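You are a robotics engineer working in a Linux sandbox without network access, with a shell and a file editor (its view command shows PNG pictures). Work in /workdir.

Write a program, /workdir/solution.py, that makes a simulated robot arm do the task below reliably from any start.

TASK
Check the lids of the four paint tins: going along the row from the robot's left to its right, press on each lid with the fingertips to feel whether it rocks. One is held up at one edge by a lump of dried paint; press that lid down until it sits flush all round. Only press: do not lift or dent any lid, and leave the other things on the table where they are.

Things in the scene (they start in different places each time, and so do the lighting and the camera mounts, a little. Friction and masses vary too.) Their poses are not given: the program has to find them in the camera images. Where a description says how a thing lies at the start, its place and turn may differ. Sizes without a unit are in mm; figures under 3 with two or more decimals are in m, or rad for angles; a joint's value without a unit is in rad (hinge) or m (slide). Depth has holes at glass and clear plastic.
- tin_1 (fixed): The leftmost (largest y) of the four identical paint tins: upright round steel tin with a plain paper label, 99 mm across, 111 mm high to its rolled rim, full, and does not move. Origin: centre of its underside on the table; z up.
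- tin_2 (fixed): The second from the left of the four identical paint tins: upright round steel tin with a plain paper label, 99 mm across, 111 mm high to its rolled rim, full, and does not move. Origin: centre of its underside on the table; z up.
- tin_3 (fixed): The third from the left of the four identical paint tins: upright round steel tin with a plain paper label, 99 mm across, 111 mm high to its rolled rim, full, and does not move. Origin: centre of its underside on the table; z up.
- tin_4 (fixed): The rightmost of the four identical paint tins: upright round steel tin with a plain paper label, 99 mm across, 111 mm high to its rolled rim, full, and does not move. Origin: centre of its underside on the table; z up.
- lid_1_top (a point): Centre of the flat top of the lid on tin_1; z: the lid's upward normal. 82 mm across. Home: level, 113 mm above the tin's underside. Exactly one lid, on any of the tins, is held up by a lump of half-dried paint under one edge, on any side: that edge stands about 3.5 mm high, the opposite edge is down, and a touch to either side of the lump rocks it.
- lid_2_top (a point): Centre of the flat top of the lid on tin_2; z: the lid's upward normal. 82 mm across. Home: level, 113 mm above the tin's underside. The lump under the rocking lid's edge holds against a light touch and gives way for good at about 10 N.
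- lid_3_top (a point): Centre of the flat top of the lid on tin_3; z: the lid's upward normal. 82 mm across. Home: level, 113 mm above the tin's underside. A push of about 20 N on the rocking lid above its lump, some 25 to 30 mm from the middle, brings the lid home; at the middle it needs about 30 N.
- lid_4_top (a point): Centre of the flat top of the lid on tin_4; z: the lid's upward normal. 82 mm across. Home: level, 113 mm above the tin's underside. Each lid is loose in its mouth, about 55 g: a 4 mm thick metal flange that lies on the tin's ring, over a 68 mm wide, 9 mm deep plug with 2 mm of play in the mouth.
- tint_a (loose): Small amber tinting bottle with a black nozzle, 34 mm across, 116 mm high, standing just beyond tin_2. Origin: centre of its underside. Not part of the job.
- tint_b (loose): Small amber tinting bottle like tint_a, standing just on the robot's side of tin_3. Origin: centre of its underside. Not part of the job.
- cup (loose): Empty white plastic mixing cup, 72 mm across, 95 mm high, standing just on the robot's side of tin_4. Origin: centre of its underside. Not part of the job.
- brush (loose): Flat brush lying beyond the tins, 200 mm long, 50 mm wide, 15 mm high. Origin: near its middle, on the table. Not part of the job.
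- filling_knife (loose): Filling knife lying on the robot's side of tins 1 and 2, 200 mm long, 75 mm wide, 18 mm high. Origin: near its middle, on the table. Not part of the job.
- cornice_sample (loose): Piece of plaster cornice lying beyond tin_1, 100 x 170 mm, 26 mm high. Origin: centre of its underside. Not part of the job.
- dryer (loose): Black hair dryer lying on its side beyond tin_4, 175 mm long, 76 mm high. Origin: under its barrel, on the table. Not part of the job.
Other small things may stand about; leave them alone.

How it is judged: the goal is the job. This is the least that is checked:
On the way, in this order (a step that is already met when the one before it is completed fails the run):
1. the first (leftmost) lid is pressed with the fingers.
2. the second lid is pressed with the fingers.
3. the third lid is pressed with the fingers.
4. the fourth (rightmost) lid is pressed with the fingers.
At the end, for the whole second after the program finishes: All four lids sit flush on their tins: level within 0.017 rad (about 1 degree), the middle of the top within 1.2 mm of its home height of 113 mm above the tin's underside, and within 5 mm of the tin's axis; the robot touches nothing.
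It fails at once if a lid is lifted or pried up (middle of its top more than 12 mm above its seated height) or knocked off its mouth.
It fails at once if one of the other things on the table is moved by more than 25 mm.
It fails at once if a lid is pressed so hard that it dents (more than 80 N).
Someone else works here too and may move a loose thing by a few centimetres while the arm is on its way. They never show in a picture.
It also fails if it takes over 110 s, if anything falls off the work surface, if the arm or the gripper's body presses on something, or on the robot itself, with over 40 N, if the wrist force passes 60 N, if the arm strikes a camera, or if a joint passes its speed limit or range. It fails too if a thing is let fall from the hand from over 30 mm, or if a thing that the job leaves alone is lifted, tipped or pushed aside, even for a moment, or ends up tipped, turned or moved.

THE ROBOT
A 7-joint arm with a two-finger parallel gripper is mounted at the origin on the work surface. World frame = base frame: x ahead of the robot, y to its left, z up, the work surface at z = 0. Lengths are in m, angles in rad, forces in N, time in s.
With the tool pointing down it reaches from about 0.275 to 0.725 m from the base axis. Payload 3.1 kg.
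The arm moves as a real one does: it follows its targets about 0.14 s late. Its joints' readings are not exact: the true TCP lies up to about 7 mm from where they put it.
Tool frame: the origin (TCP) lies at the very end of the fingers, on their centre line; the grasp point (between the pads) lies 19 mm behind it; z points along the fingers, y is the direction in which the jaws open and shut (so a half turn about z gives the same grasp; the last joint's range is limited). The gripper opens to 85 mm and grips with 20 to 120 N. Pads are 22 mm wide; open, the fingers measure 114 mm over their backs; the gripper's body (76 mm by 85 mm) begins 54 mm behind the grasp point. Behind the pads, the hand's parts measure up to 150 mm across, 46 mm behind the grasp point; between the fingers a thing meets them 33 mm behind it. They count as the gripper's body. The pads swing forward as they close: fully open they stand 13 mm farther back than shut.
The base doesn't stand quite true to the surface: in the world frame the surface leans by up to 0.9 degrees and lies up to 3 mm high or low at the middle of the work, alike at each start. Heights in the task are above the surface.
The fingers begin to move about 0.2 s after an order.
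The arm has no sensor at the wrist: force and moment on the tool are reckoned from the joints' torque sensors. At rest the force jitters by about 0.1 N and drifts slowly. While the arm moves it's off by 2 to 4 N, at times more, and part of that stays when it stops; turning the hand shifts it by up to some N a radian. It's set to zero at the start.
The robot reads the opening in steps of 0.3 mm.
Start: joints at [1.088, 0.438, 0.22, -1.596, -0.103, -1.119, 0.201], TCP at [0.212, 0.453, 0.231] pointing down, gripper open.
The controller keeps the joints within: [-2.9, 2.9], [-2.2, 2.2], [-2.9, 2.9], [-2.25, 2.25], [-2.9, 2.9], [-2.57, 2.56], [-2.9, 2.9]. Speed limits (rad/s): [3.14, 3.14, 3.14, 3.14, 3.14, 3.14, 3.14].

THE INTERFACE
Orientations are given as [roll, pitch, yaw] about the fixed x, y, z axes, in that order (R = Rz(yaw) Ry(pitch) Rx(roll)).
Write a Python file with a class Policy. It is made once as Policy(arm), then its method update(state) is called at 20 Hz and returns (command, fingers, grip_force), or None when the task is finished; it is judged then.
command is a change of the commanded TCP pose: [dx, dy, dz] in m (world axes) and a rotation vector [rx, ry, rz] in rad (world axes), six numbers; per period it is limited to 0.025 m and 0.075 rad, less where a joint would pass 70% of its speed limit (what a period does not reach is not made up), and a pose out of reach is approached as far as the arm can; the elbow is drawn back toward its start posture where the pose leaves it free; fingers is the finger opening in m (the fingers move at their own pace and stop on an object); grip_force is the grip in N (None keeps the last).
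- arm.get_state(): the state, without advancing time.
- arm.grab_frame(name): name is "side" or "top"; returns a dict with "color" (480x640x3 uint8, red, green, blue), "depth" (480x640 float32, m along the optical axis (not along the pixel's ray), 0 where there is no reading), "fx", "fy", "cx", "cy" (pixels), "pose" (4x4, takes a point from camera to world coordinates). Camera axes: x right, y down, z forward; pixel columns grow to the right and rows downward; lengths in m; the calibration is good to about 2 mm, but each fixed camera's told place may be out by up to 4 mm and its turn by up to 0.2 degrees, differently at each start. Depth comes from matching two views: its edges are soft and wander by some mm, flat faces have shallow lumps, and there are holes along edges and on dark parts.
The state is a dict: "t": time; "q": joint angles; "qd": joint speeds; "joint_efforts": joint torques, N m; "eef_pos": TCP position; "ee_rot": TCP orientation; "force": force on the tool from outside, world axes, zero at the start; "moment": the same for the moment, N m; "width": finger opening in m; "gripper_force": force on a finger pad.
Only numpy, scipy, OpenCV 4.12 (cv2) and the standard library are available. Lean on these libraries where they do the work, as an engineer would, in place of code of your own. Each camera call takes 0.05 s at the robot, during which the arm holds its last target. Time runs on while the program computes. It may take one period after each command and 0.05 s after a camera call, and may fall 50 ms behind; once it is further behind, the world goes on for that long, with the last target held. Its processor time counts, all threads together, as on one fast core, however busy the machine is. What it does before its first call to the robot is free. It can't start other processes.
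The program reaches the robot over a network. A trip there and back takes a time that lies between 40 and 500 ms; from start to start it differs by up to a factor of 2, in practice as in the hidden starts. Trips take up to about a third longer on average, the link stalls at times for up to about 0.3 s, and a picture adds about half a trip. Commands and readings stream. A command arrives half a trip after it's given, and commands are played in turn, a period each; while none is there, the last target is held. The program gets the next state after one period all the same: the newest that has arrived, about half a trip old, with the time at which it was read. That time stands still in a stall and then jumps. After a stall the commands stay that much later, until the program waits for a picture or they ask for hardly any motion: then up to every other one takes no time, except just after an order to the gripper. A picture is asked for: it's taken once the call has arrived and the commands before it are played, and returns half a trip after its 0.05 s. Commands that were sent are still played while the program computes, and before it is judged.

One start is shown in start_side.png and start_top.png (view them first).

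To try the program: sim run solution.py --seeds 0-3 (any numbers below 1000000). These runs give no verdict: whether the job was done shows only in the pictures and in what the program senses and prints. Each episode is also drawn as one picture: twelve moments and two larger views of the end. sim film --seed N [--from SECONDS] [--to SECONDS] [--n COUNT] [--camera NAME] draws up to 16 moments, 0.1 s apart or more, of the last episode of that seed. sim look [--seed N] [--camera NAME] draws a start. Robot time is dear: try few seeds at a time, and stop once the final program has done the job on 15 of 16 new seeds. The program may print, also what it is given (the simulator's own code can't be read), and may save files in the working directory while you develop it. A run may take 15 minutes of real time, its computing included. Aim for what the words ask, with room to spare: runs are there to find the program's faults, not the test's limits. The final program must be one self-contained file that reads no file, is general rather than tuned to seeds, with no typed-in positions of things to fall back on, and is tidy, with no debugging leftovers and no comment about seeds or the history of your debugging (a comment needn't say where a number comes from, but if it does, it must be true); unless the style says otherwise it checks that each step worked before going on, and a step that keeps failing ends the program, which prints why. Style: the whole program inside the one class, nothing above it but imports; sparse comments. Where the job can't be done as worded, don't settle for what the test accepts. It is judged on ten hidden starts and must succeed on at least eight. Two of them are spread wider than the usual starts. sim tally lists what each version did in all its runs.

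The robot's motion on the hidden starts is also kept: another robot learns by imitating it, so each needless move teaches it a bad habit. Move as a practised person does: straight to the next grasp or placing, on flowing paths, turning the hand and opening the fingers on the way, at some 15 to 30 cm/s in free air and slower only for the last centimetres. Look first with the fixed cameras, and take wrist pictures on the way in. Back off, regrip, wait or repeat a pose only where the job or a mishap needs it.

View /workdir/start_side.png

View /workdir/start_top.png

```bash
cd /workdir; ls -la; sim --help; sim run --help; sim film --help; sim look --help; nproc; python3 -c "import matplotlib; print(matplotlib.__version__)"
```

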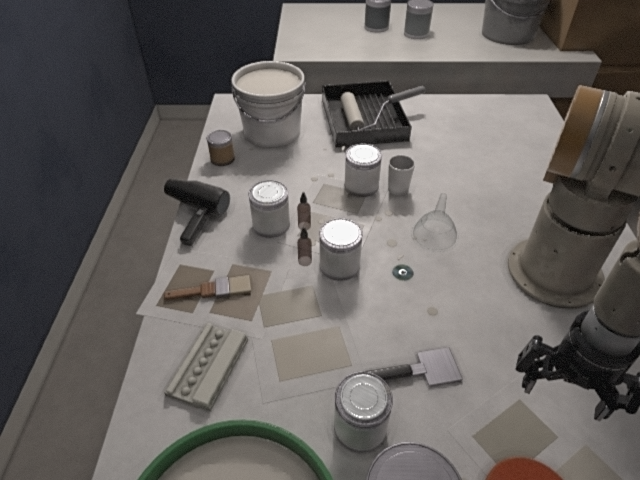

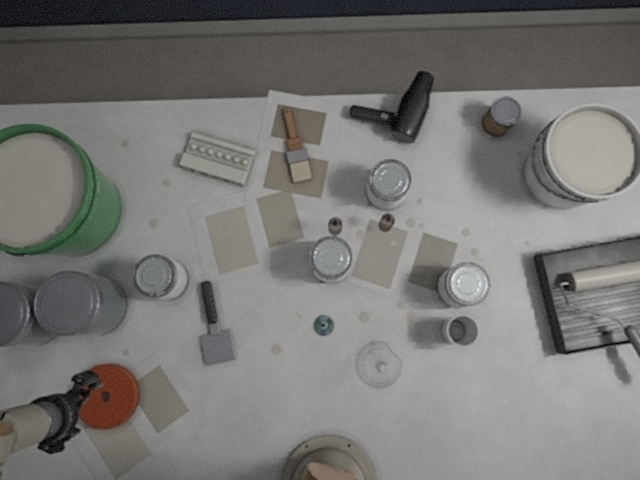

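```text
total 820
drwxr-xr-x  3 agent agent   4096 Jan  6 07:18 .
drwxr-xr-x 23 root  root    4096 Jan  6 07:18 ..
drwxr-xr-x  2 agent agent   4096 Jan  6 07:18 pics
-rw-r--r--  1 agent agent 403966 Jan  1  1970 start_side.png
-rw-r--r--  1 agent agent 419758 Jan  1  1970 start_top.png
usage: sim [-h] {run,look,film,tally} ...

positional arguments:
  {run,look,film,tally}

options:
  -h, --help            show this help message and exit
usage: sim run [-h] [--seeds SEEDS] [--film] program

positional arguments:
  program

options:
  -h, --help     show this help message and exit
  --seeds SEEDS
  --film
usage: sim film [-h] [--seed SEED] [--from START] [--to STOP] [--n N]
                [--camera CAMERA]

options:
  -h, --help       show this help message and exit
  --seed SEED
  --from START
  --to STOP
  --n N
  --camera CAMERA
usage: sim look [-h] [--seed SEED] [--camera CAMERA]

options:
  -h, --help       show this help message and exit
  --seed SEED
  --camera CAMERA
4
Traceback (most recent call last):
  File "<string>", line 1, in <module>
    import matplotlib; print(matplotlib.__version__)
    ^^^^^^^^^^^^^^^^^
ModuleNotFoundError: No module named 'matplotlib'
```

```bash
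cd /workdir; mkdir -p data; cat > grab.py <<'E'
import numpy as np, pickle, time, os
class Policy:
    def __init__(s, arm):
        s.arm=arm
        out=[]
        print(arm.get_state())
        for n in ['top','side','top','side']:
            out.append((n,arm.grab_frame(n))); print(arm.get_state()['t'])
        k=len(os.listdir('/workdir/data'))
        pickle.dump(out,open('/workdir/data/f%d.pkl'%k,'wb'))
        print(k,[ (f['fx'],f['pose'].round(3)) for n,f in out[:2]])
    def update(s,st):
        print(st['t'])
        return None
E
sim run grab.py --seeds 0-5; ls data pics
```

```text
seed 0: ran (3.3 s)
  peaks (forces smoothed over 0.04 s; joint_speed as a share of its limit): {'wrist_N': 0.34, 'joint_speed': 0.0}
  printed:
    {'t': 0.0, 'q': array([ 1.08837025,  0.4452561 ,  0.22064481, -1.59597207, -0.10169178,
           -1.11937516,  0.20130415]), 'qd': array([-6.83166204e-03, -2.92936097e-03, -6.47366251e-03,  2.46887907e-03,
           -1.63877072e-03,  4.87011663e-04, -2.06039827e-05]), 'joint_efforts': array([-1.27270691e-01, -6.31345326e+01, -3.53770282e+00,  3.09673078e+01,
           -1.85784757e+00, -2.10167924e-02,  1.27913318e-02]), 'eef_pos': array([0.21110911, 0.45195723, 0.22742151]), 'ee_rot': array([-3.13986507,  0.00783999,  1.13237668]), 'force': array([0., 0., 0.]), 'moment': array([-0.00160873, -0.00104058, -0.00241978]), 'gripper_force': 0.0, 'width': 0.085316}
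    0.3333
    0.875
    1.35
    1.825
    1 [(542.2533586042554, array([[-0.006, -0.983,  0.185,  0.325],
           [-1.   ,  0.007,  0.005, -0.023],
           [-0.006, -0.185, -0.983,  1.329],
           [ 0.   ,  0.   ,  0.   ,  1.   ]])), (501.2959310610692, array([[-0.999, -0.034,  0.018,  0.539],
           [-0.037,  0.718, -0.695,  0.778],
           [ 0.011, -0.695, -0.719,  0.916],
           [ 0.   ,  0.   ,  0.   ,  1.   ]]))]
    1.825
seed 1: ran (3.25 s)
  peaks (forces smoothed over 0.04 s; joint_speed as a share of its limit): {'wrist_N': 0.34, 'joint_speed': 0.0}
  printed:
    {'t': 0.0, 'q': array([ 1.08837339,  0.44525898,  0.22064043, -1.5959752 , -0.10169089,
           -1.11936685,  0.20129794]), 'qd': array([-6.72564054e-03, -2.66010432e-03, -5.09040613e-03,  3.09609706e-03,
           -1.54776115e-03, -6.33226934e-05,  1.87111461e-04]), 'joint_efforts': array([-1.25407686e-01, -6.31206701e+01, -3.53103860e+00,  3.09838096e+01,
           -1.84549900e+00, -1.56926100e-02,  1.25742818e-02]), 'eef_pos': array([0.21110921, 0.45195765, 0.22741927]), 'ee_rot': array([-3.13986482,  0.00783803,  1.13238195]), 'force': array([0., 0., 0.]), 'moment': array([ 0.00238786, -0.00546332,  0.00161638]), 'gripper_force': 0.0, 'width': 0.085316}
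    0.325
    0.8667
    1.2833
    1.7917
    0 [(542.2533586042554, array([[-0.02 , -0.981,  0.191,  0.309],
           [-1.   ,  0.022,  0.006, -0.014],
           [-0.01 , -0.191, -0.982,  1.353],
           [ 0.   ,  0.   ,  0.   ,  1.   ]])), (501.2959310610692, array([[-1.   ,  0.011,  0.015,  0.538],
           [-0.003,  0.724, -0.69 ,  0.793],
           [-0.019, -0.69 , -0.723,  0.931],
           [ 0.   ,  0.   ,  0.   ,  1.   ]]))]
    1.7917
seed 2: ran (4.08 s)
  peaks (forces smoothed over 0.04 s; joint_speed as a share of its limit): {'wrist_N': 0.34, 'joint_speed': 0.0}
  printed:
    {'t': 0.0, 'q': array([ 1.08837762,  0.44525908,  0.22064245, -1.59597236, -0.10169431,
           -1.11936433,  0.20130003]), 'qd': array([-5.65467835e-03, -2.37082843e-03, -5.43871629e-03,  1.94031363e-03,
           -1.63726305e-03, -4.33263535e-04, -3.70049684e-05]), 'joint_efforts': array([-1.27520777e-01, -6.31333943e+01, -3.55175724e+00,  3.09671566e+01,
           -1.85404978e+00, -2.00759623e-02, -2.20318522e-03]), 'eef_pos': array([0.21110825, 0.45196122, 0.22742017]), 'ee_rot': array([-3.13986603,  0.00783223,  1.13238714]), 'force': array([0., 0., 0.]), 'moment': array([ 0.00060138,  0.00313741, -0.00170875]), 'gripper_force': 0.0, 'width': 0.085316}
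    0.475
    1.1167
    1.8833
    2.575
    3 [(542.2533586042554, array([[ 0.012, -0.982,  0.187,  0.318],
           [-1.   , -0.015, -0.016,  0.004],
           [ 0.018, -0.187, -0.982,  1.357],
           [ 0.   ,  0.   ,  0.   ,  1.   ]])), (501.2959310610692, array([[-0.999, -0.032,  0.029,  0.534],
           [-0.044,  0.723, -0.689,  0.795],
           [ 0.001, -0.69 , -0.724,  0.953],
           [ 0.   ,  0.   ,  0.   ,  1.   ]]))]
    2.575
seed 3: ran (3.28 s)
  peaks (forces smoothed over 0.04 s; joint_speed as a share of its limit): {'wrist_N': 0.34, 'joint_speed': 0.0}
  printed:
    {'t': 0.0, 'q': array([ 1.08837457,  0.44525852,  0.22063932, -1.59597272, -0.10168666,
           -1.11936851,  0.20130102]), 'qd': array([-0.00603313, -0.00222774, -0.00601629,  0.00210912, -0.00198852,
           -0.0010548 , -0.00013155]), 'joint_efforts': array([-1.13446696e-01, -6.31274745e+01, -3.54451977e+00,  3.09544966e+01,
           -1.85441018e+00, -1.20298025e-02,  1.54674509e-02]), 'eef_pos': array([0.21110807, 0.45195837, 0.22741999]), 'ee_rot': array([-3.13986158,  0.00783755,  1.13237696]), 'force': array([0., 0., 0.]), 'moment': array([-0.00158923, -0.00220931, -0.00337842]), 'gripper_force': 0.0, 'width': 0.085316}
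    0.3333
    0.825
    1.375
    1.8167
    2 [(542.2533586042554, array([[ 0.023, -0.987,  0.161,  0.333],
           [-1.   , -0.021,  0.018, -0.013],
           [-0.014, -0.161, -0.987,  1.356],
           [ 0.   ,  0.   ,  0.   ,  1.   ]])), (501.2959310610692, array([[-0.999, -0.027,  0.022,  0.518],
           [-0.034,  0.699, -0.714,  0.8  ],
           [ 0.004, -0.715, -0.699,  0.916],
           [ 0.   ,  0.   ,  0.   ,  1.   ]]))]
    1.8167
seed 4: ran (4.53 s)
  peaks (forces smoothed over 0.04 s; joint_speed as a share of its limit): {'wrist_N': 0.34, 'joint_speed': 0.0}
  printed:
    {'t': 0.0, 'q': array([ 1.08837413,  0.44525911,  0.22064157, -1.5959702 , -0.10169023,
           -1.11936872,  0.20129421]), 'qd': array([-0.00631626, -0.00295105, -0.00620606,  0.00263987, -0.00171045,
           -0.00075889, -0.00013343]), 'joint_efforts': array([-1.22545968e-01, -6.31446133e+01, -3.54958559e+00,  3.09696989e+01,
           -1.86071642e+00, -1.82622482e-03, -5.56138116e-03]), 'eef_pos': array([0.21110886, 0.45195986, 0.22742058]), 'ee_rot': array([-3.13986333,  0.00783517,  1.1323867 ]), 'force': array([0., 0., 0.]), 'moment': array([ 0.00627514, -0.00450707,  0.00673878]), 'gripper_force': 0.0, 'width': 0.085316}
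    0.5917
    1.3667
    2.1083
    2.9833
    5 [(542.2533586042554, array([[ 0.014, -0.981,  0.195,  0.311],
           [-1.   , -0.01 ,  0.024, -0.026],
           [-0.022, -0.195, -0.981,  1.354],
           [ 0.   ,  0.   ,  0.   ,  1.   ]])), (501.2959310610692, array([[-1.   ,  0.015, -0.018,  0.553],
           [ 0.023,  0.728, -0.685,  0.765],
           [ 0.003, -0.685, -0.729,  0.945],
           [ 0.   ,  0.   ,  0.   ,  1.   ]]))]
    2.9833
seed 5: ran (3.67 s)
  peaks (forces smoothed over 0.04 s; joint_speed as a share of its limit): {'wrist_N': 0.34, 'joint_speed': 0.0}
  printed:
    {'t': 0.0, 'q': array([ 1.08837481,  0.44525578,  0.22064075, -1.59597751, -0.10168964,
           -1.11937267,  0.20129326]), 'qd': array([-0.00646225, -0.00327177, -0.00565274,  0.00245758, -0.00166894,
           -0.00152808, -0.00055379]), 'joint_efforts': array([-1.16763941e-01, -6.31479803e+01, -3.53688036e+00,  3.09481158e+01,
           -1.86321794e+00, -2.35186989e-02,  1.84484203e-02]), 'eef_pos': array([0.21110736, 0.45195537, 0.22742011]), 'ee_rot': array([-3.13986521,  0.00784302,  1.13238802]), 'force': array([0., 0., 0.]), 'moment': array([-0.00053032,  0.0014195 ,  0.00227548]), 'gripper_force': 0.0, 'width': 0.085316}
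    0.4833
    1.075
    1.6333
    2.2
    4 [(542.2533586042554, array([[-0.015, -0.984,  0.18 ,  0.319],
           [-1.   ,  0.013, -0.009, -0.002],
           [ 0.007, -0.18 , -0.984,  1.343],
           [ 0.   ,  0.   ,  0.   ,  1.   ]])), (501.2959310610692, array([[-1.   ,  0.006,  0.025,  0.521],
           [-0.013,  0.714, -0.7  ,  0.791],
           [-0.022, -0.7  , -0.714,  0.934],
           [ 0.   ,  0.   ,  0.   ,  1.   ]]))]
    2.2
6 run
data:
f0.pkl
f1.pkl
f2.pkl
f3.pkl
f4.pkl
f5.pkl

pics:
```

```bash
cd /workdir; cat > v.py <<'E'
import numpy as np,pickle,cv2
def cloud(f):
    d=f['depth'];v,u=np.indices(d.shape)
    P=np.stack([(u-f['cx'])/f['fx']*d,(v-f['cy'])/f['fy']*d,d],-1)
    return P@f['pose'][:3,:3].T+f['pose'][:3,3]
if __name__=='__main__':
  rows=[]
  for k in range(6):
    o=pickle.load(open(f'data/f{k}.pkl','rb'))
    r=[]
    for n,f in o[:2]:
        z=cloud(f)[...,2]
        im=cv2.applyColorMap(np.clip((z+.01)/.16*255,0,255).astype('u1'),cv2.COLORMAP_TURBO); im[f['depth']==0]=0
        r.append(np.hstack([f['color'][...,::-1],im]))
    rows.append(r)
  cv2.imwrite('a.png',np.vstack([r[0] for r in rows[:4]]))
  cv2.imwrite('b.png',np.vstack([r[1] for r in rows[:4]]))
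E
python3 v.py
```

View /workdir/a.png

View /workdir/b.png

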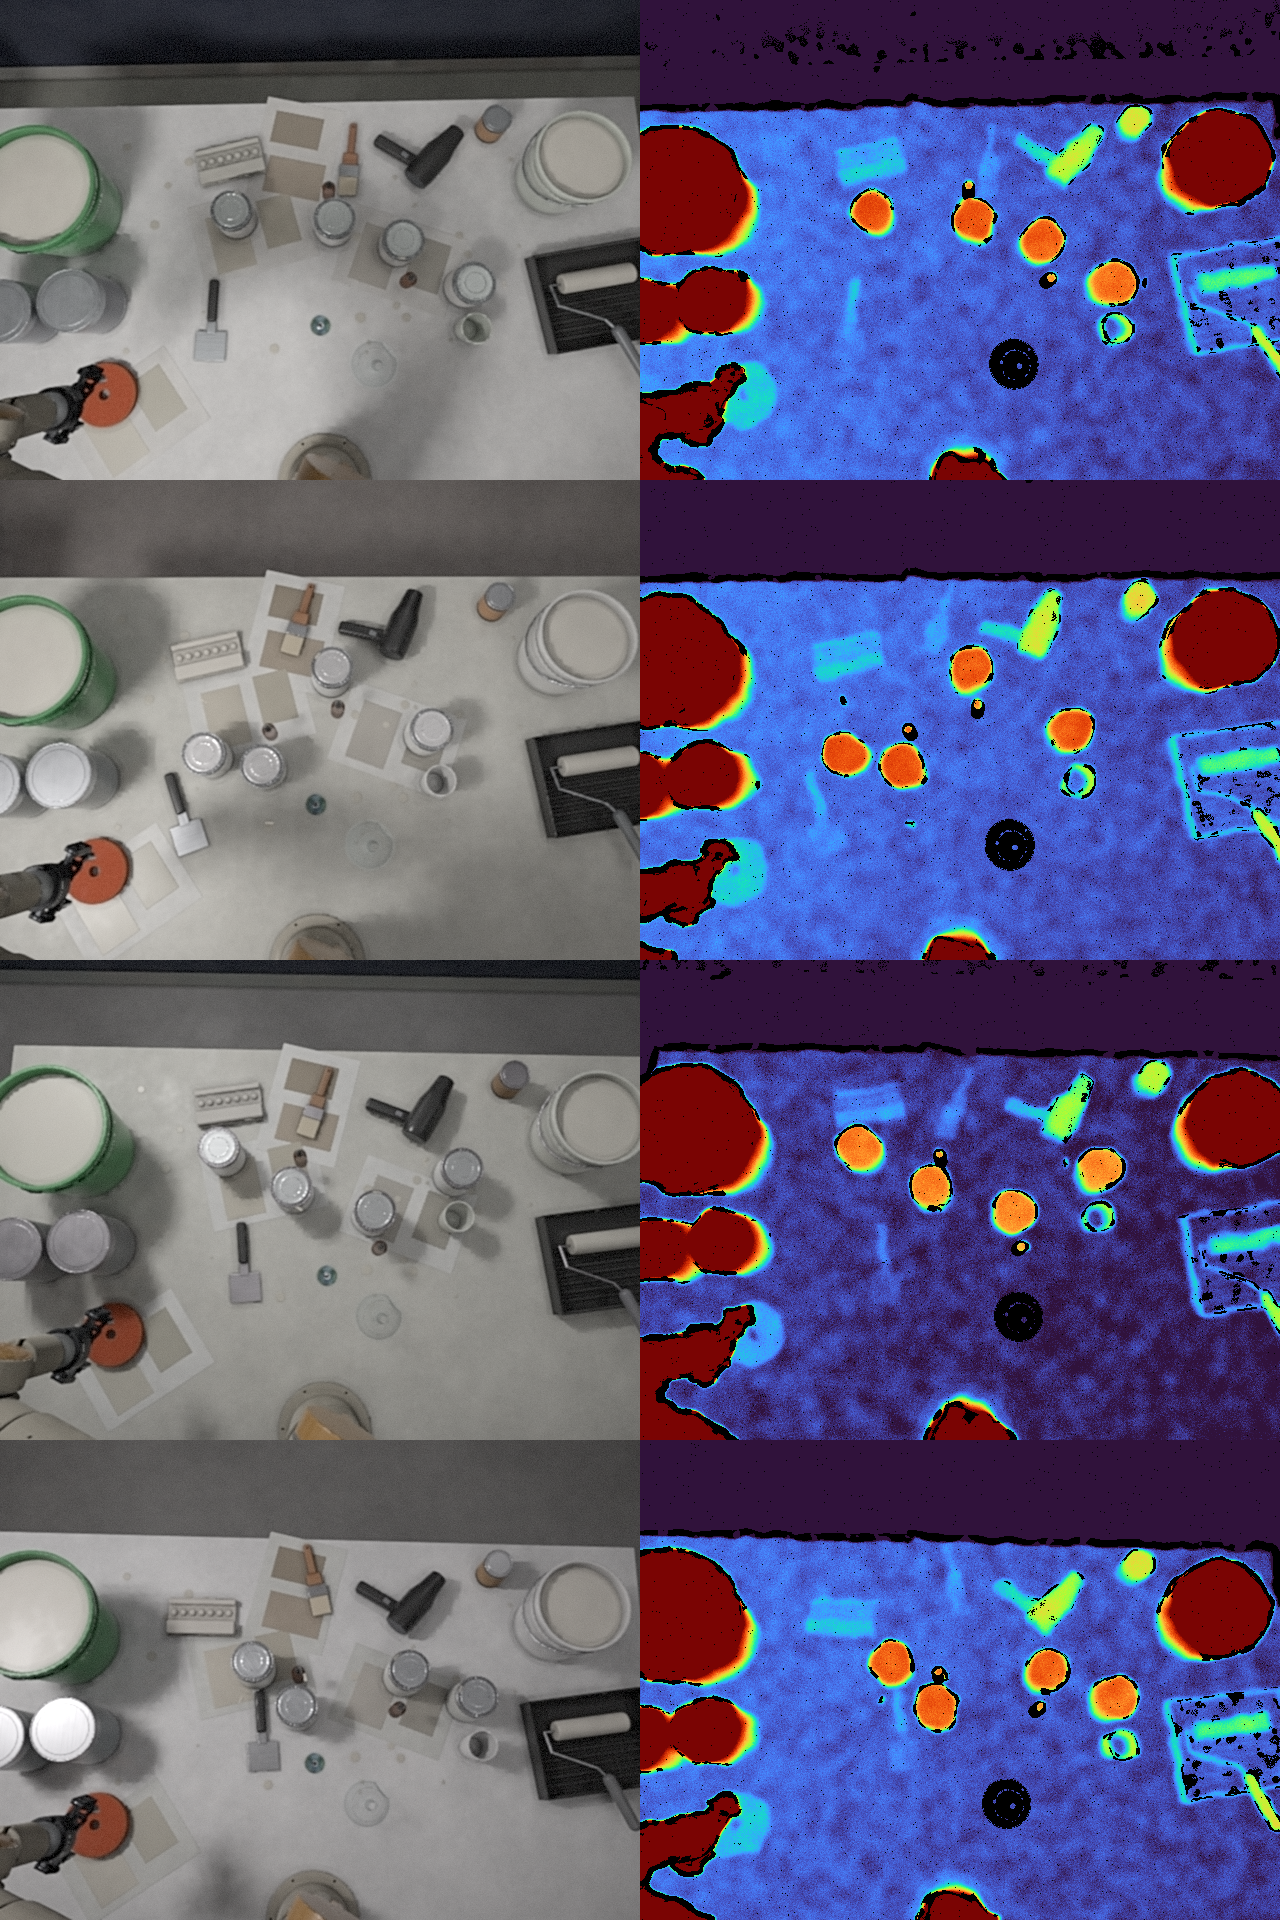

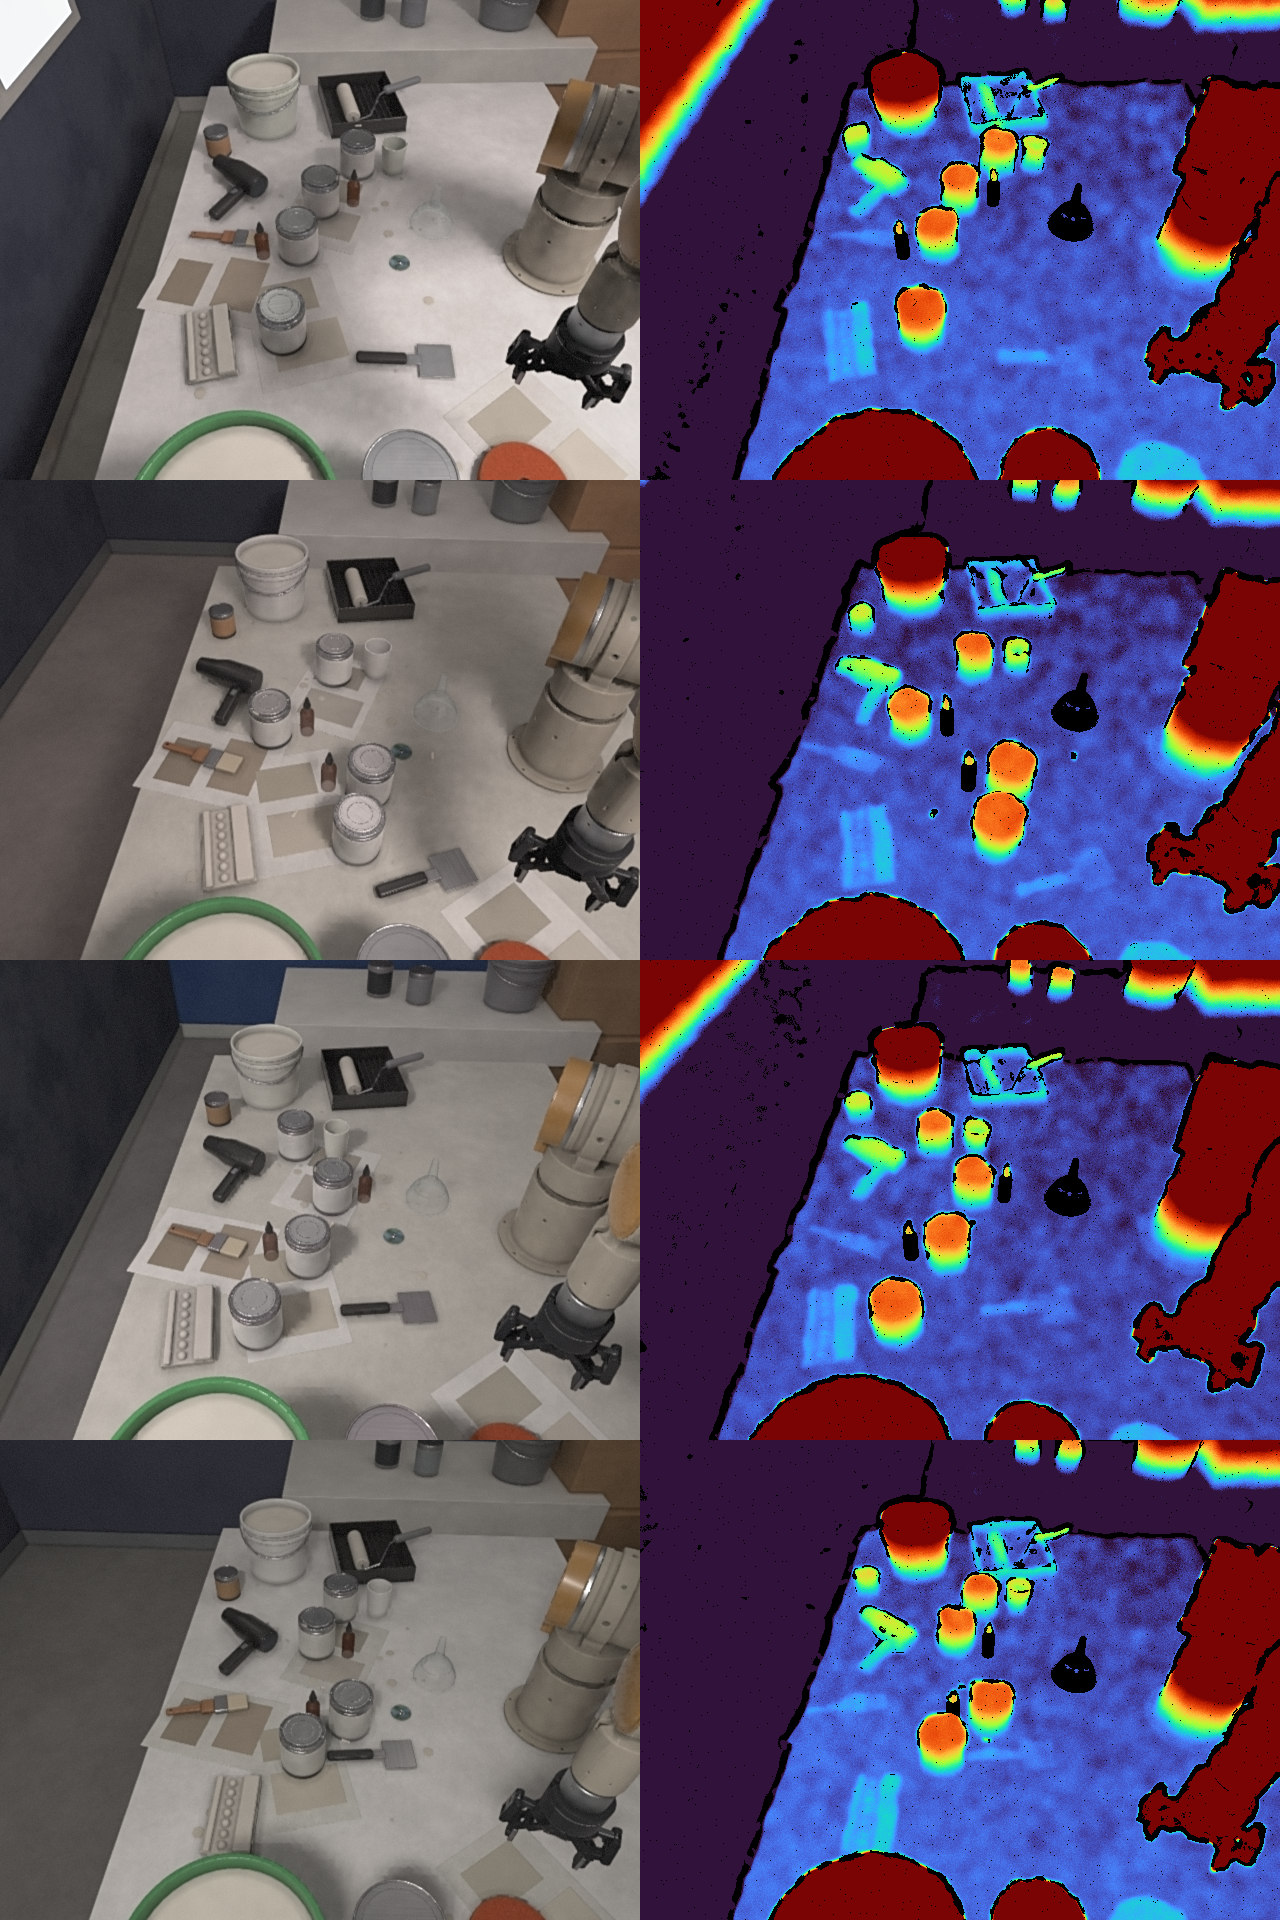

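```bash
cd /workdir; cat > p.py <<'E'
import numpy as np,pickle,cv2
from scipy import ndimage as ni
from v import cloud
def plane(P,ok):
    p=P[ok&(abs(P[...,2])<.03)&(P[...,0]>.1)&(P[...,0]<.8)&(abs(P[...,1])<.5)][::7]
    A=np.c_[p[:,:2],np.ones(len(p))];m=np.ones(len(p),bool)
    for t in (.012,.006,.004,.004):
        c=np.linalg.lstsq(A[m],p[m,2],rcond=None)[0];m=abs(A@c-p[:,2])<t
    return c
def ortho(f,c,z,R=.07,n=200):
    g=np.linspace(R,-R,n);X,Y=np.meshgrid(c[0]+g,c[1]+g,indexing='ij')
    Q=(np.stack([X,Y,0*X+z],-1)-f['pose'][:3,3])@f['pose'][:3,:3]
    u=(Q[...,0]/Q[...,2]*f['fx']+f['cx']).astype('f4');v=(Q[...,1]/Q[...,2]*f['fy']+f['cy']).astype('f4')
    im=cv2.remap(f['color'][...,::-1].copy(),u,v,cv2.INTER_CUBIC)
    cv2.circle(im,(n//2,n//2),int(.0495/R*n/2),(0,0,255),1);cv2.circle(im,(n//2,n//2),1,(0,0,255),1)
    return im
rows=[]
for k in range(6):
    o=pickle.load(open(f'data/f{k}.pkl','rb'));row=[]
    res=[]
    for n,f in o:
        P=cloud(f);ok=f['depth']>0;c=plane(P,ok)
        h=P[...,2]-P[...,:2]@c[:2]-c[2]
        m=ok&(abs(h-.112)<.012)
        G=np.zeros((450,700),'u1');ij=((P[m][:,:2]-[0,-.7])/.002).astype(int);ij=ij[(ij>=0).all(1)&(ij<G.shape).all(1)]
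        G[ij[:,0],ij[:,1]]=1;G=cv2.morphologyEx(G,cv2.MORPH_CLOSE,np.ones((3,3)))
        G=cv2.morphologyEx(G,cv2.MORPH_OPEN,cv2.getStructuringElement(2,(21,21)))
        N,L,S,C=cv2.connectedComponentsWithStats(G)
        r=[]
        for i in range(1,N):
            xy=(C[i][::-1]+.5)*.002+[0,-.7];s=ok&(np.linalg.norm(P[...,:2]-xy,axis=-1)<.03)&(h>.09)
            p=P[s];t=np.linalg.lstsq(np.c_[p[:,:2]-xy,np.ones(len(p))],p[:,2],rcond=None)[0]
            r.append([*xy*1e3,2*np.sqrt(S[i,4]*4/np.pi),t[2]*1e3,np.median(h[s])*1e3,t[0]*82,t[1]*82])
        r=np.array(sorted(r,key=lambda a:-a[1]));res.append(r)
        if len(res)<3:print(k,n,c.round(4));print(r.round(1))
    for j in (0,1):
        for a in res[0][:4]: row.append(ortho(o[j][1],a[:2]/1e3,a[3]/1e3))
    rows.append(np.hstack(row))
cv2.imwrite('a.png',np.vstack(rows))
E
python3 -c "
import numpy as np; np.set_printoptions(suppress=True); exec(open('p.py').read())"
```

View /workdir/a.png

```text
0 top [0.0032 0.0107 0.0061]
[[ 620.6  208.6   80.5  122.4  112.1    7.7    4.6]
 [ 597.   -29.9   84.9  119.8  112.1    0.8    4.2]
 [ 542.6 -188.8   87.3  117.6  111.7    8.5    3.3]
 [ 441.3 -349.    90.   114.1  110.2   -3.9   -2.5]]
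0 side [0.0028 0.0079 0.0036]
[[ 629.1  210.2   91.5  121.2  114.1    6.4    1.8]
 [ 605.4  -22.7   77.5  117.3  112.4    1.5    3.2]
 [ 536.7 -180.7   45.1  112.3  110.    15.9  -16.1]]
1 top [0.0034 0.0098 0.0066]
[[ 475.   253.4   85.6  121.3  110.4    1.7    4.7]
 [ 447.1  123.2   85.9  121.8  112.5   -1.1    4.8]
 [ 675.   -33.9   86.7  118.   109.2   -4.    -0.2]
 [ 527.9 -262.2   86.7  119.6  113.8    0.6  -10.3]]
1 side [0.0003 0.01   0.0027]
[[470.5 254.8  95.3 116.2 110.7  -7.2   1. ]
 [442.4 126.6  91.5 116.  111.8   0.8  -3.8]
 [671.4 -31.9  85.5 112.5 109.9  -6.8  -0. ]]
2 top [ 0.0039  0.0062 -0.0054]
[[ 657.5  263.9   93.8  110.7  111.9    2.7    5.5]
 [ 566.7   89.6   85.3  110.4  113.     6.5   -1.1]
 [ 510.  -108.2   89.1  108.5  112.4    0.4   -1.4]
 [ 619.1 -311.5   89.2  107.8  112.7    2.4    5.3]]
2 side [0.0044 0.0044 0.    ]
[[ 651.9  265.1   92.3  116.5  112.7    2.9    7.2]
 [ 562.9   91.2   90.2  115.8  113.    -4.4    3.2]
 [ 512.7 -101.3   76.9  114.2  112.3    2.8   -5.2]]
3 top [0.0065 0.0082 0.0031]
[[ 592.2  153.8   87.5  116.7  108.4   -0.3   -1.6]
 [ 489.3   47.5   90.1  117.9  111.1    5.5    1.6]
 [ 581.  -212.1   83.6  116.7  111.6    2.3    6.8]
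 [ 517.8 -373.5   90.2  114.   110.2   12.2    7.9]]
3 side [0.0051 0.0083 0.0036]
[[ 593.5  161.2   89.8  119.   111.1    2.1    1.8]
 [ 489.6   59.2   85.9  117.7  111.1   -0.7   -0.4]
 [ 573.5 -191.9   69.5  114.   109.2    7.5   -5.5]]
4 top [ 0.0029  0.0084 -0.0032]
[[ 561.   256.4   84.3  112.6  111.9   -1.8   -0.9]
 [ 467.4   47.5   88.   113.2  114.8   -1.4    3.4]
 [ 511.5  -77.9   84.   108.6  111.1   -5.7   -9.5]
 [ 615.7 -365.3   92.6  108.3  112.8    5.4    2. ]]
4 side [ 0.0059  0.0089 -0.0048]
[[560.  257.3  91.2 113.  112.3  -3.6   1.7]
 [467.3  48.4  89.9 111.7 113.3   2.2   2.5]
 [518.4 -67.9  80.  110.  112.4   4.    1.2]]
5 top [ 0.0027  0.0102 -0.0051]
[[ 656.9  164.8   89.3  109.9  111.6   -3.4    4.7]
 [ 474.4  116.4   91.7  110.7  113.3    1.7    2.6]
 [ 500.5 -129.5   86.3  106.6  111.6   -0.7   -3. ]
 [ 584.9 -358.1   89.4  107.6  114.8   10.3    1.3]]
5 side [0.0008 0.0078 0.0018]
[[ 655.9  163.6   94.4  114.9  111.4    5.8    3.9]
 [ 472.3  118.1   89.9  115.2  111.9    3.6   -4.8]
 [ 506.7 -123.3   74.2  114.1  112.8  -10.9   -3.4]]
```

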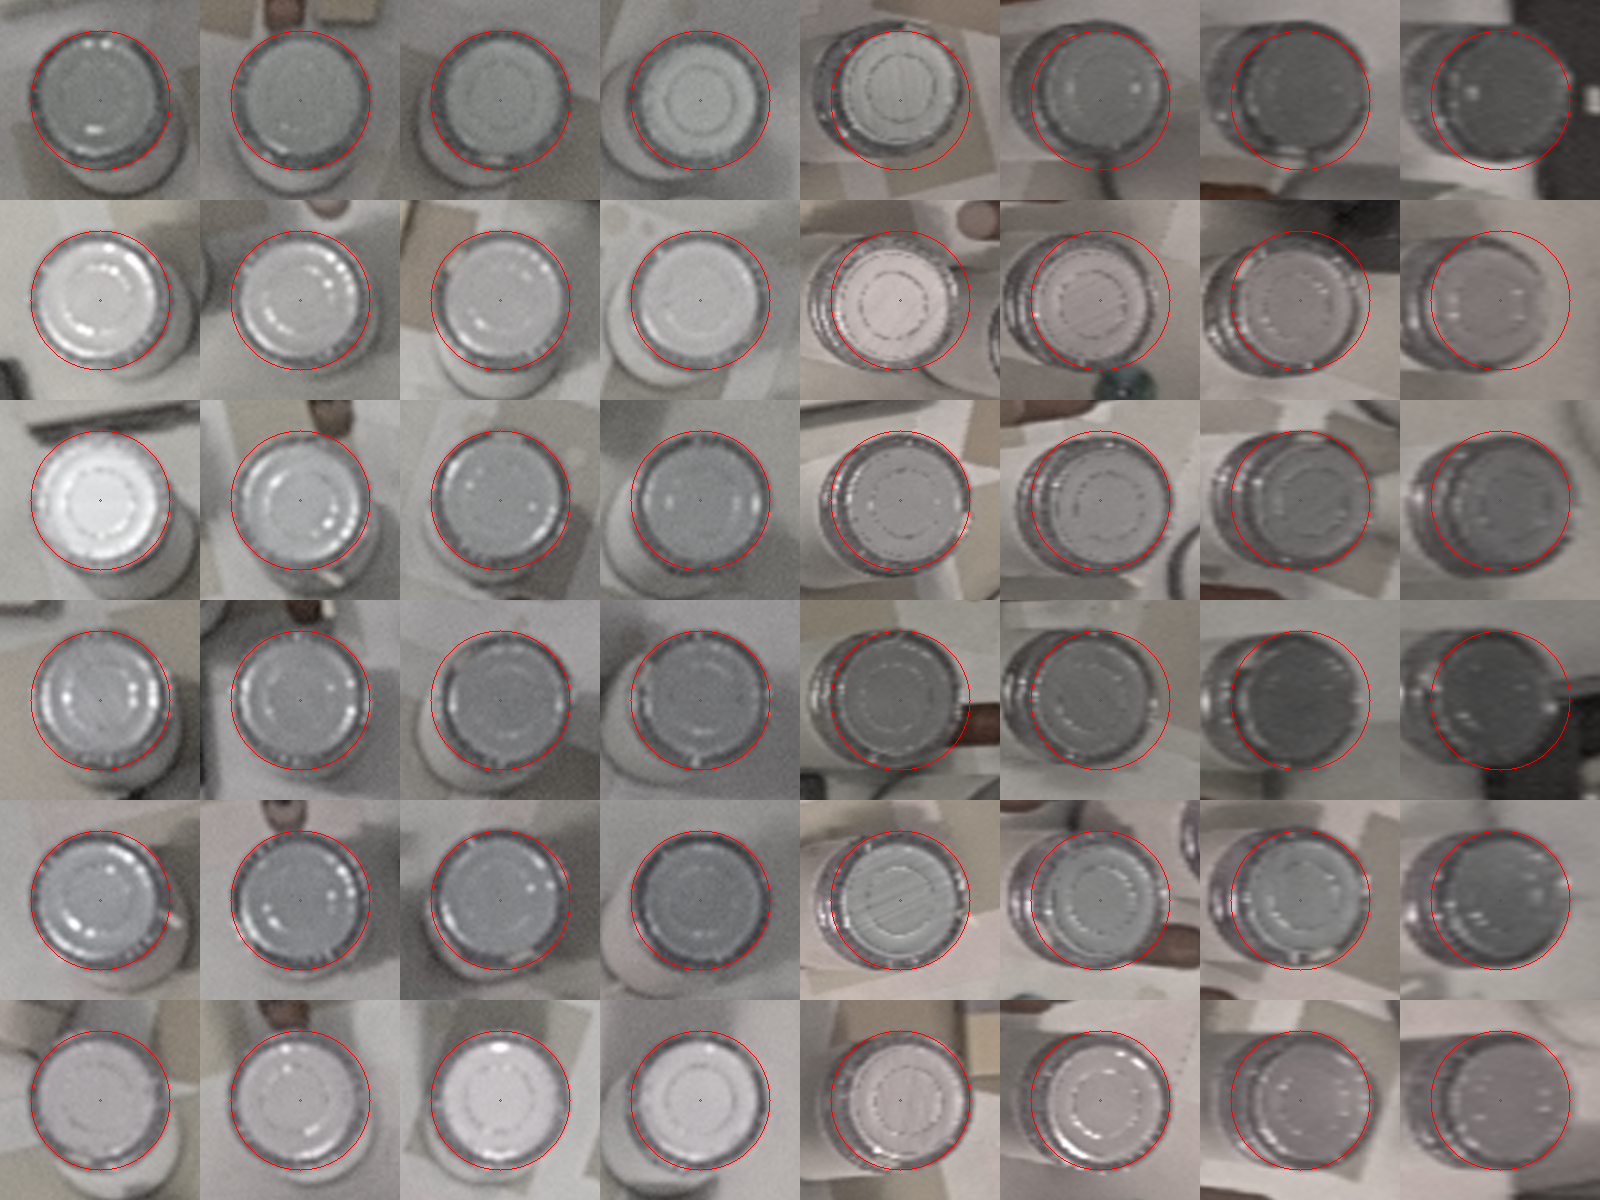

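```bash
cd /workdir; cat > ex.py <<'E'
import numpy as np, pickle, cv2
from scipy.spatial.transform import Rotation as Ro
WIDTH=0.0; TAG='e1'
class Policy:
    def __init__(s, arm):
        s.arm=arm; s.log=[]; s.g=s.run(); s.tag=''
    def update(s,st):
        s.st=st
        c=next(s.g,None)
        if c is None:
            pickle.dump(s.log,open('/workdir/data/%s.pkl'%TAG,'wb')); return None
        c=np.r_[c,np.zeros(6-len(c))]
        s.cmd=s.cmd+c[:3]
        s.log.append(dict(st,cmd=s.cmd.copy(),tag=s.tag,c=c))
        return c,WIDTH,120.
    def find(s):
        f=s.arm.grab_frame('top');d=f['depth'];v,u=np.indices(d.shape);ok=d>0
        P=np.stack([(u-f['cx'])/f['fx']*d,(v-f['cy'])/f['fy']*d,d],-1)@f['pose'][:3,:3].T+f['pose'][:3,3]
        p=P[ok&(abs(P[...,2])<.03)&(P[...,0]>.1)&(P[...,0]<.8)&(abs(P[...,1])<.5)][::7]
        A=np.c_[p[:,:2],np.ones(len(p))];m=np.ones(len(p),bool)
        for t in (.012,.006,.004,.004):
            c=np.linalg.lstsq(A[m],p[m,2],rcond=None)[0];m=abs(A@c-p[:,2])<t
        h=P[...,2]-P[...,:2]@c[:2]-c[2];m=ok&(abs(h-.112)<.012)
        G=np.zeros((450,700),'u1');ij=((P[m][:,:2]-[0,-.7])/.002).astype(int);ij=ij[(ij>=0).all(1)&(ij<G.shape).all(1)]
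        G[ij[:,0],ij[:,1]]=1;G=cv2.morphologyEx(G,cv2.MORPH_CLOSE,np.ones((3,3)))
        G=cv2.morphologyEx(G,cv2.MORPH_OPEN,cv2.getStructuringElement(2,(21,21)))
        C=(cv2.connectedComponentsWithStats(G)[3][1:,::-1]+.5)*.002+[0,-.7]
        C=C[np.argsort(-C[:,1])];print(c)
        return np.c_[C,C@c[:2]+c[2]+.113]
    def move(s,d,T,r=np.zeros(3)):
        u=np.linspace(0,1,int(T*20)+1);u=np.diff(u*u*(3-2*u))
        for k in u: yield np.r_[k*np.array(d),k*r]
    def wait(s,T):
        for _ in range(int(T*20)): yield np.zeros(3)
    def run(s):
        L=s.find();print(L);s.cmd=s.st['eef_pos'].copy()
        r=(Ro.from_euler('xyz',[np.pi,0,np.pi/2])*Ro.from_euler('xyz',s.st['ee_rot']).inv()).as_rotvec()
        for i,l in enumerate(L):
            s.tag='go%d'%i
            yield from s.move(np.r_[(l-s.cmd)[:2],0],2 if i==0 else 1.3,r);r=r*0
            yield from s.move([0,0,l[2]+.012-s.cmd[2]],1)
            yield from s.wait(1)
            f0=s.st['force'][2];s.tag='seek%d'%i
            while s.st['force'][2]-f0<3: yield [0,0,-.00015]
            s.tag='hold%d'%i
            yield from s.wait(1.2)
            for rep in range(2 if i<2 else 1):
                s.tag='press%d_%d'%(i,rep);z=s.cmd[2]
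                while s.st['force'][2]-f0<36: yield [0,0,-.00005]
                yield from s.wait(1.2)
                s.tag='back%d_%d'%(i,rep)
                yield from s.move([0,0,z+.002-s.cmd[2]],1.5)
                yield from s.wait(.7)
            s.tag='up'
            yield from s.move([0,0,.04],.6)
            if s.st['t']>85:break
E
sim run ex.py --seeds 4
cat > pl.py <<'E'
import numpy as np,cv2
def plot(series,W=800,H=330,title=''):
    im=np.full((H,W,3),255,'u1');X=np.concatenate([s[0] for s in series]);Y=np.concatenate([s[1] for s in series])
    x0,x1,y0,y1=X.min(),X.max()+1e-9,Y.min(),Y.max()+1e-9
    fx=lambda x:50+(x-x0)/(x1-x0)*(W-60);fy=lambda y:H-20-(y-y0)/(y1-y0)*(H-40)
    def tk(a,b):
        s=10**np.floor(np.log10((b-a)/4));s*=[k for k in (1,2,5,10) if (b-a)/s/k<=12][0];return np.arange(np.ceil(a/s)*s,b,s)
    for t in tk(x0,x1):cv2.line(im,(int(fx(t)),15),(int(fx(t)),H-20),(225,)*3);cv2.putText(im,'%g'%round(t,4),(int(fx(t))-10,H-5),0,.4,(0,0,0))
    for t in tk(y0,y1):cv2.line(im,(50,int(fy(t))),(W,int(fy(t))),(225,)*3);cv2.putText(im,'%g'%round(t,4),(2,int(fy(t))+4),0,.4,(0,0,0))
    for (x,y),c in zip(series,[(0,0,255),(0,160,0),(255,0,0),(0,0,0),(200,0,200),(0,160,200)]*9):
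        cv2.polylines(im,[np.c_[fx(x),fy(y)].astype('i4')],False,c,1,cv2.LINE_AA)
    cv2.putText(im,title,(60,12),0,.45,(0,0,0));return im
E
cat > sh.py <<'E'
import sys,pickle;from pl import *
L=pickle.load(open(f'data/{sys.argv[1]}.pkl','rb'));g=lambda k:np.array([l[k] for l in L])
t,p,c,F,M,tag,R=g('t'),g('eef_pos'),g('cmd'),g('force'),g('moment'),g('tag'),g('ee_rot')
rows=[np.hstack([plot([(t,F[:,k]) for k in range(3)],title='F'),plot([(t,np.clip(1e3*(p-c)[:,k],-12,12)) for k in range(3)],title='p-c')])]
for i in range(4):
    m=np.array([x[:4] in('seek','hold','pres','back') and x.split('_')[0][-1]==str(i) for x in tag])
    if m.any():
        rows.append(np.hstack([plot([(p[m,2]*1e3,F[m,2])],W=600,title='Fz vs z'),plot([(t[m],M[m,k]-M[m,k][0]) for k in range(3)],W=500,title='M'),plot([(t[m],1e3*(p[m,k]-p[m,k][0])) for k in range(3)]+[(t[m],1e3*(c[m,2]-c[m,2][0]))],W=500,title='p')]))
cv2.imwrite('a.png',np.vstack(rows))
E
python3 sh.py e1; ls pics
```

View /workdir/a.png

```text
seed 4: ran (76.07 s)
  peaks (forces smoothed over 0.04 s; joint_speed as a share of its limit): {'wrist_N': 48.1, 'joint_speed': 0.32}
  printed:
    [ 0.00271523  0.01015927 -0.00509579]
    [[ 0.65694633  0.16480064  0.11136223]
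     [ 0.47444485  0.11638182  0.11037479]
     [ 0.500513   -0.12953352  0.10794725]
     [ 0.58490579 -0.35810503  0.10585428]]
seed 4 drawn, picture: /workdir/pics/film_7_4.png
1 run
film_7_4.png
```

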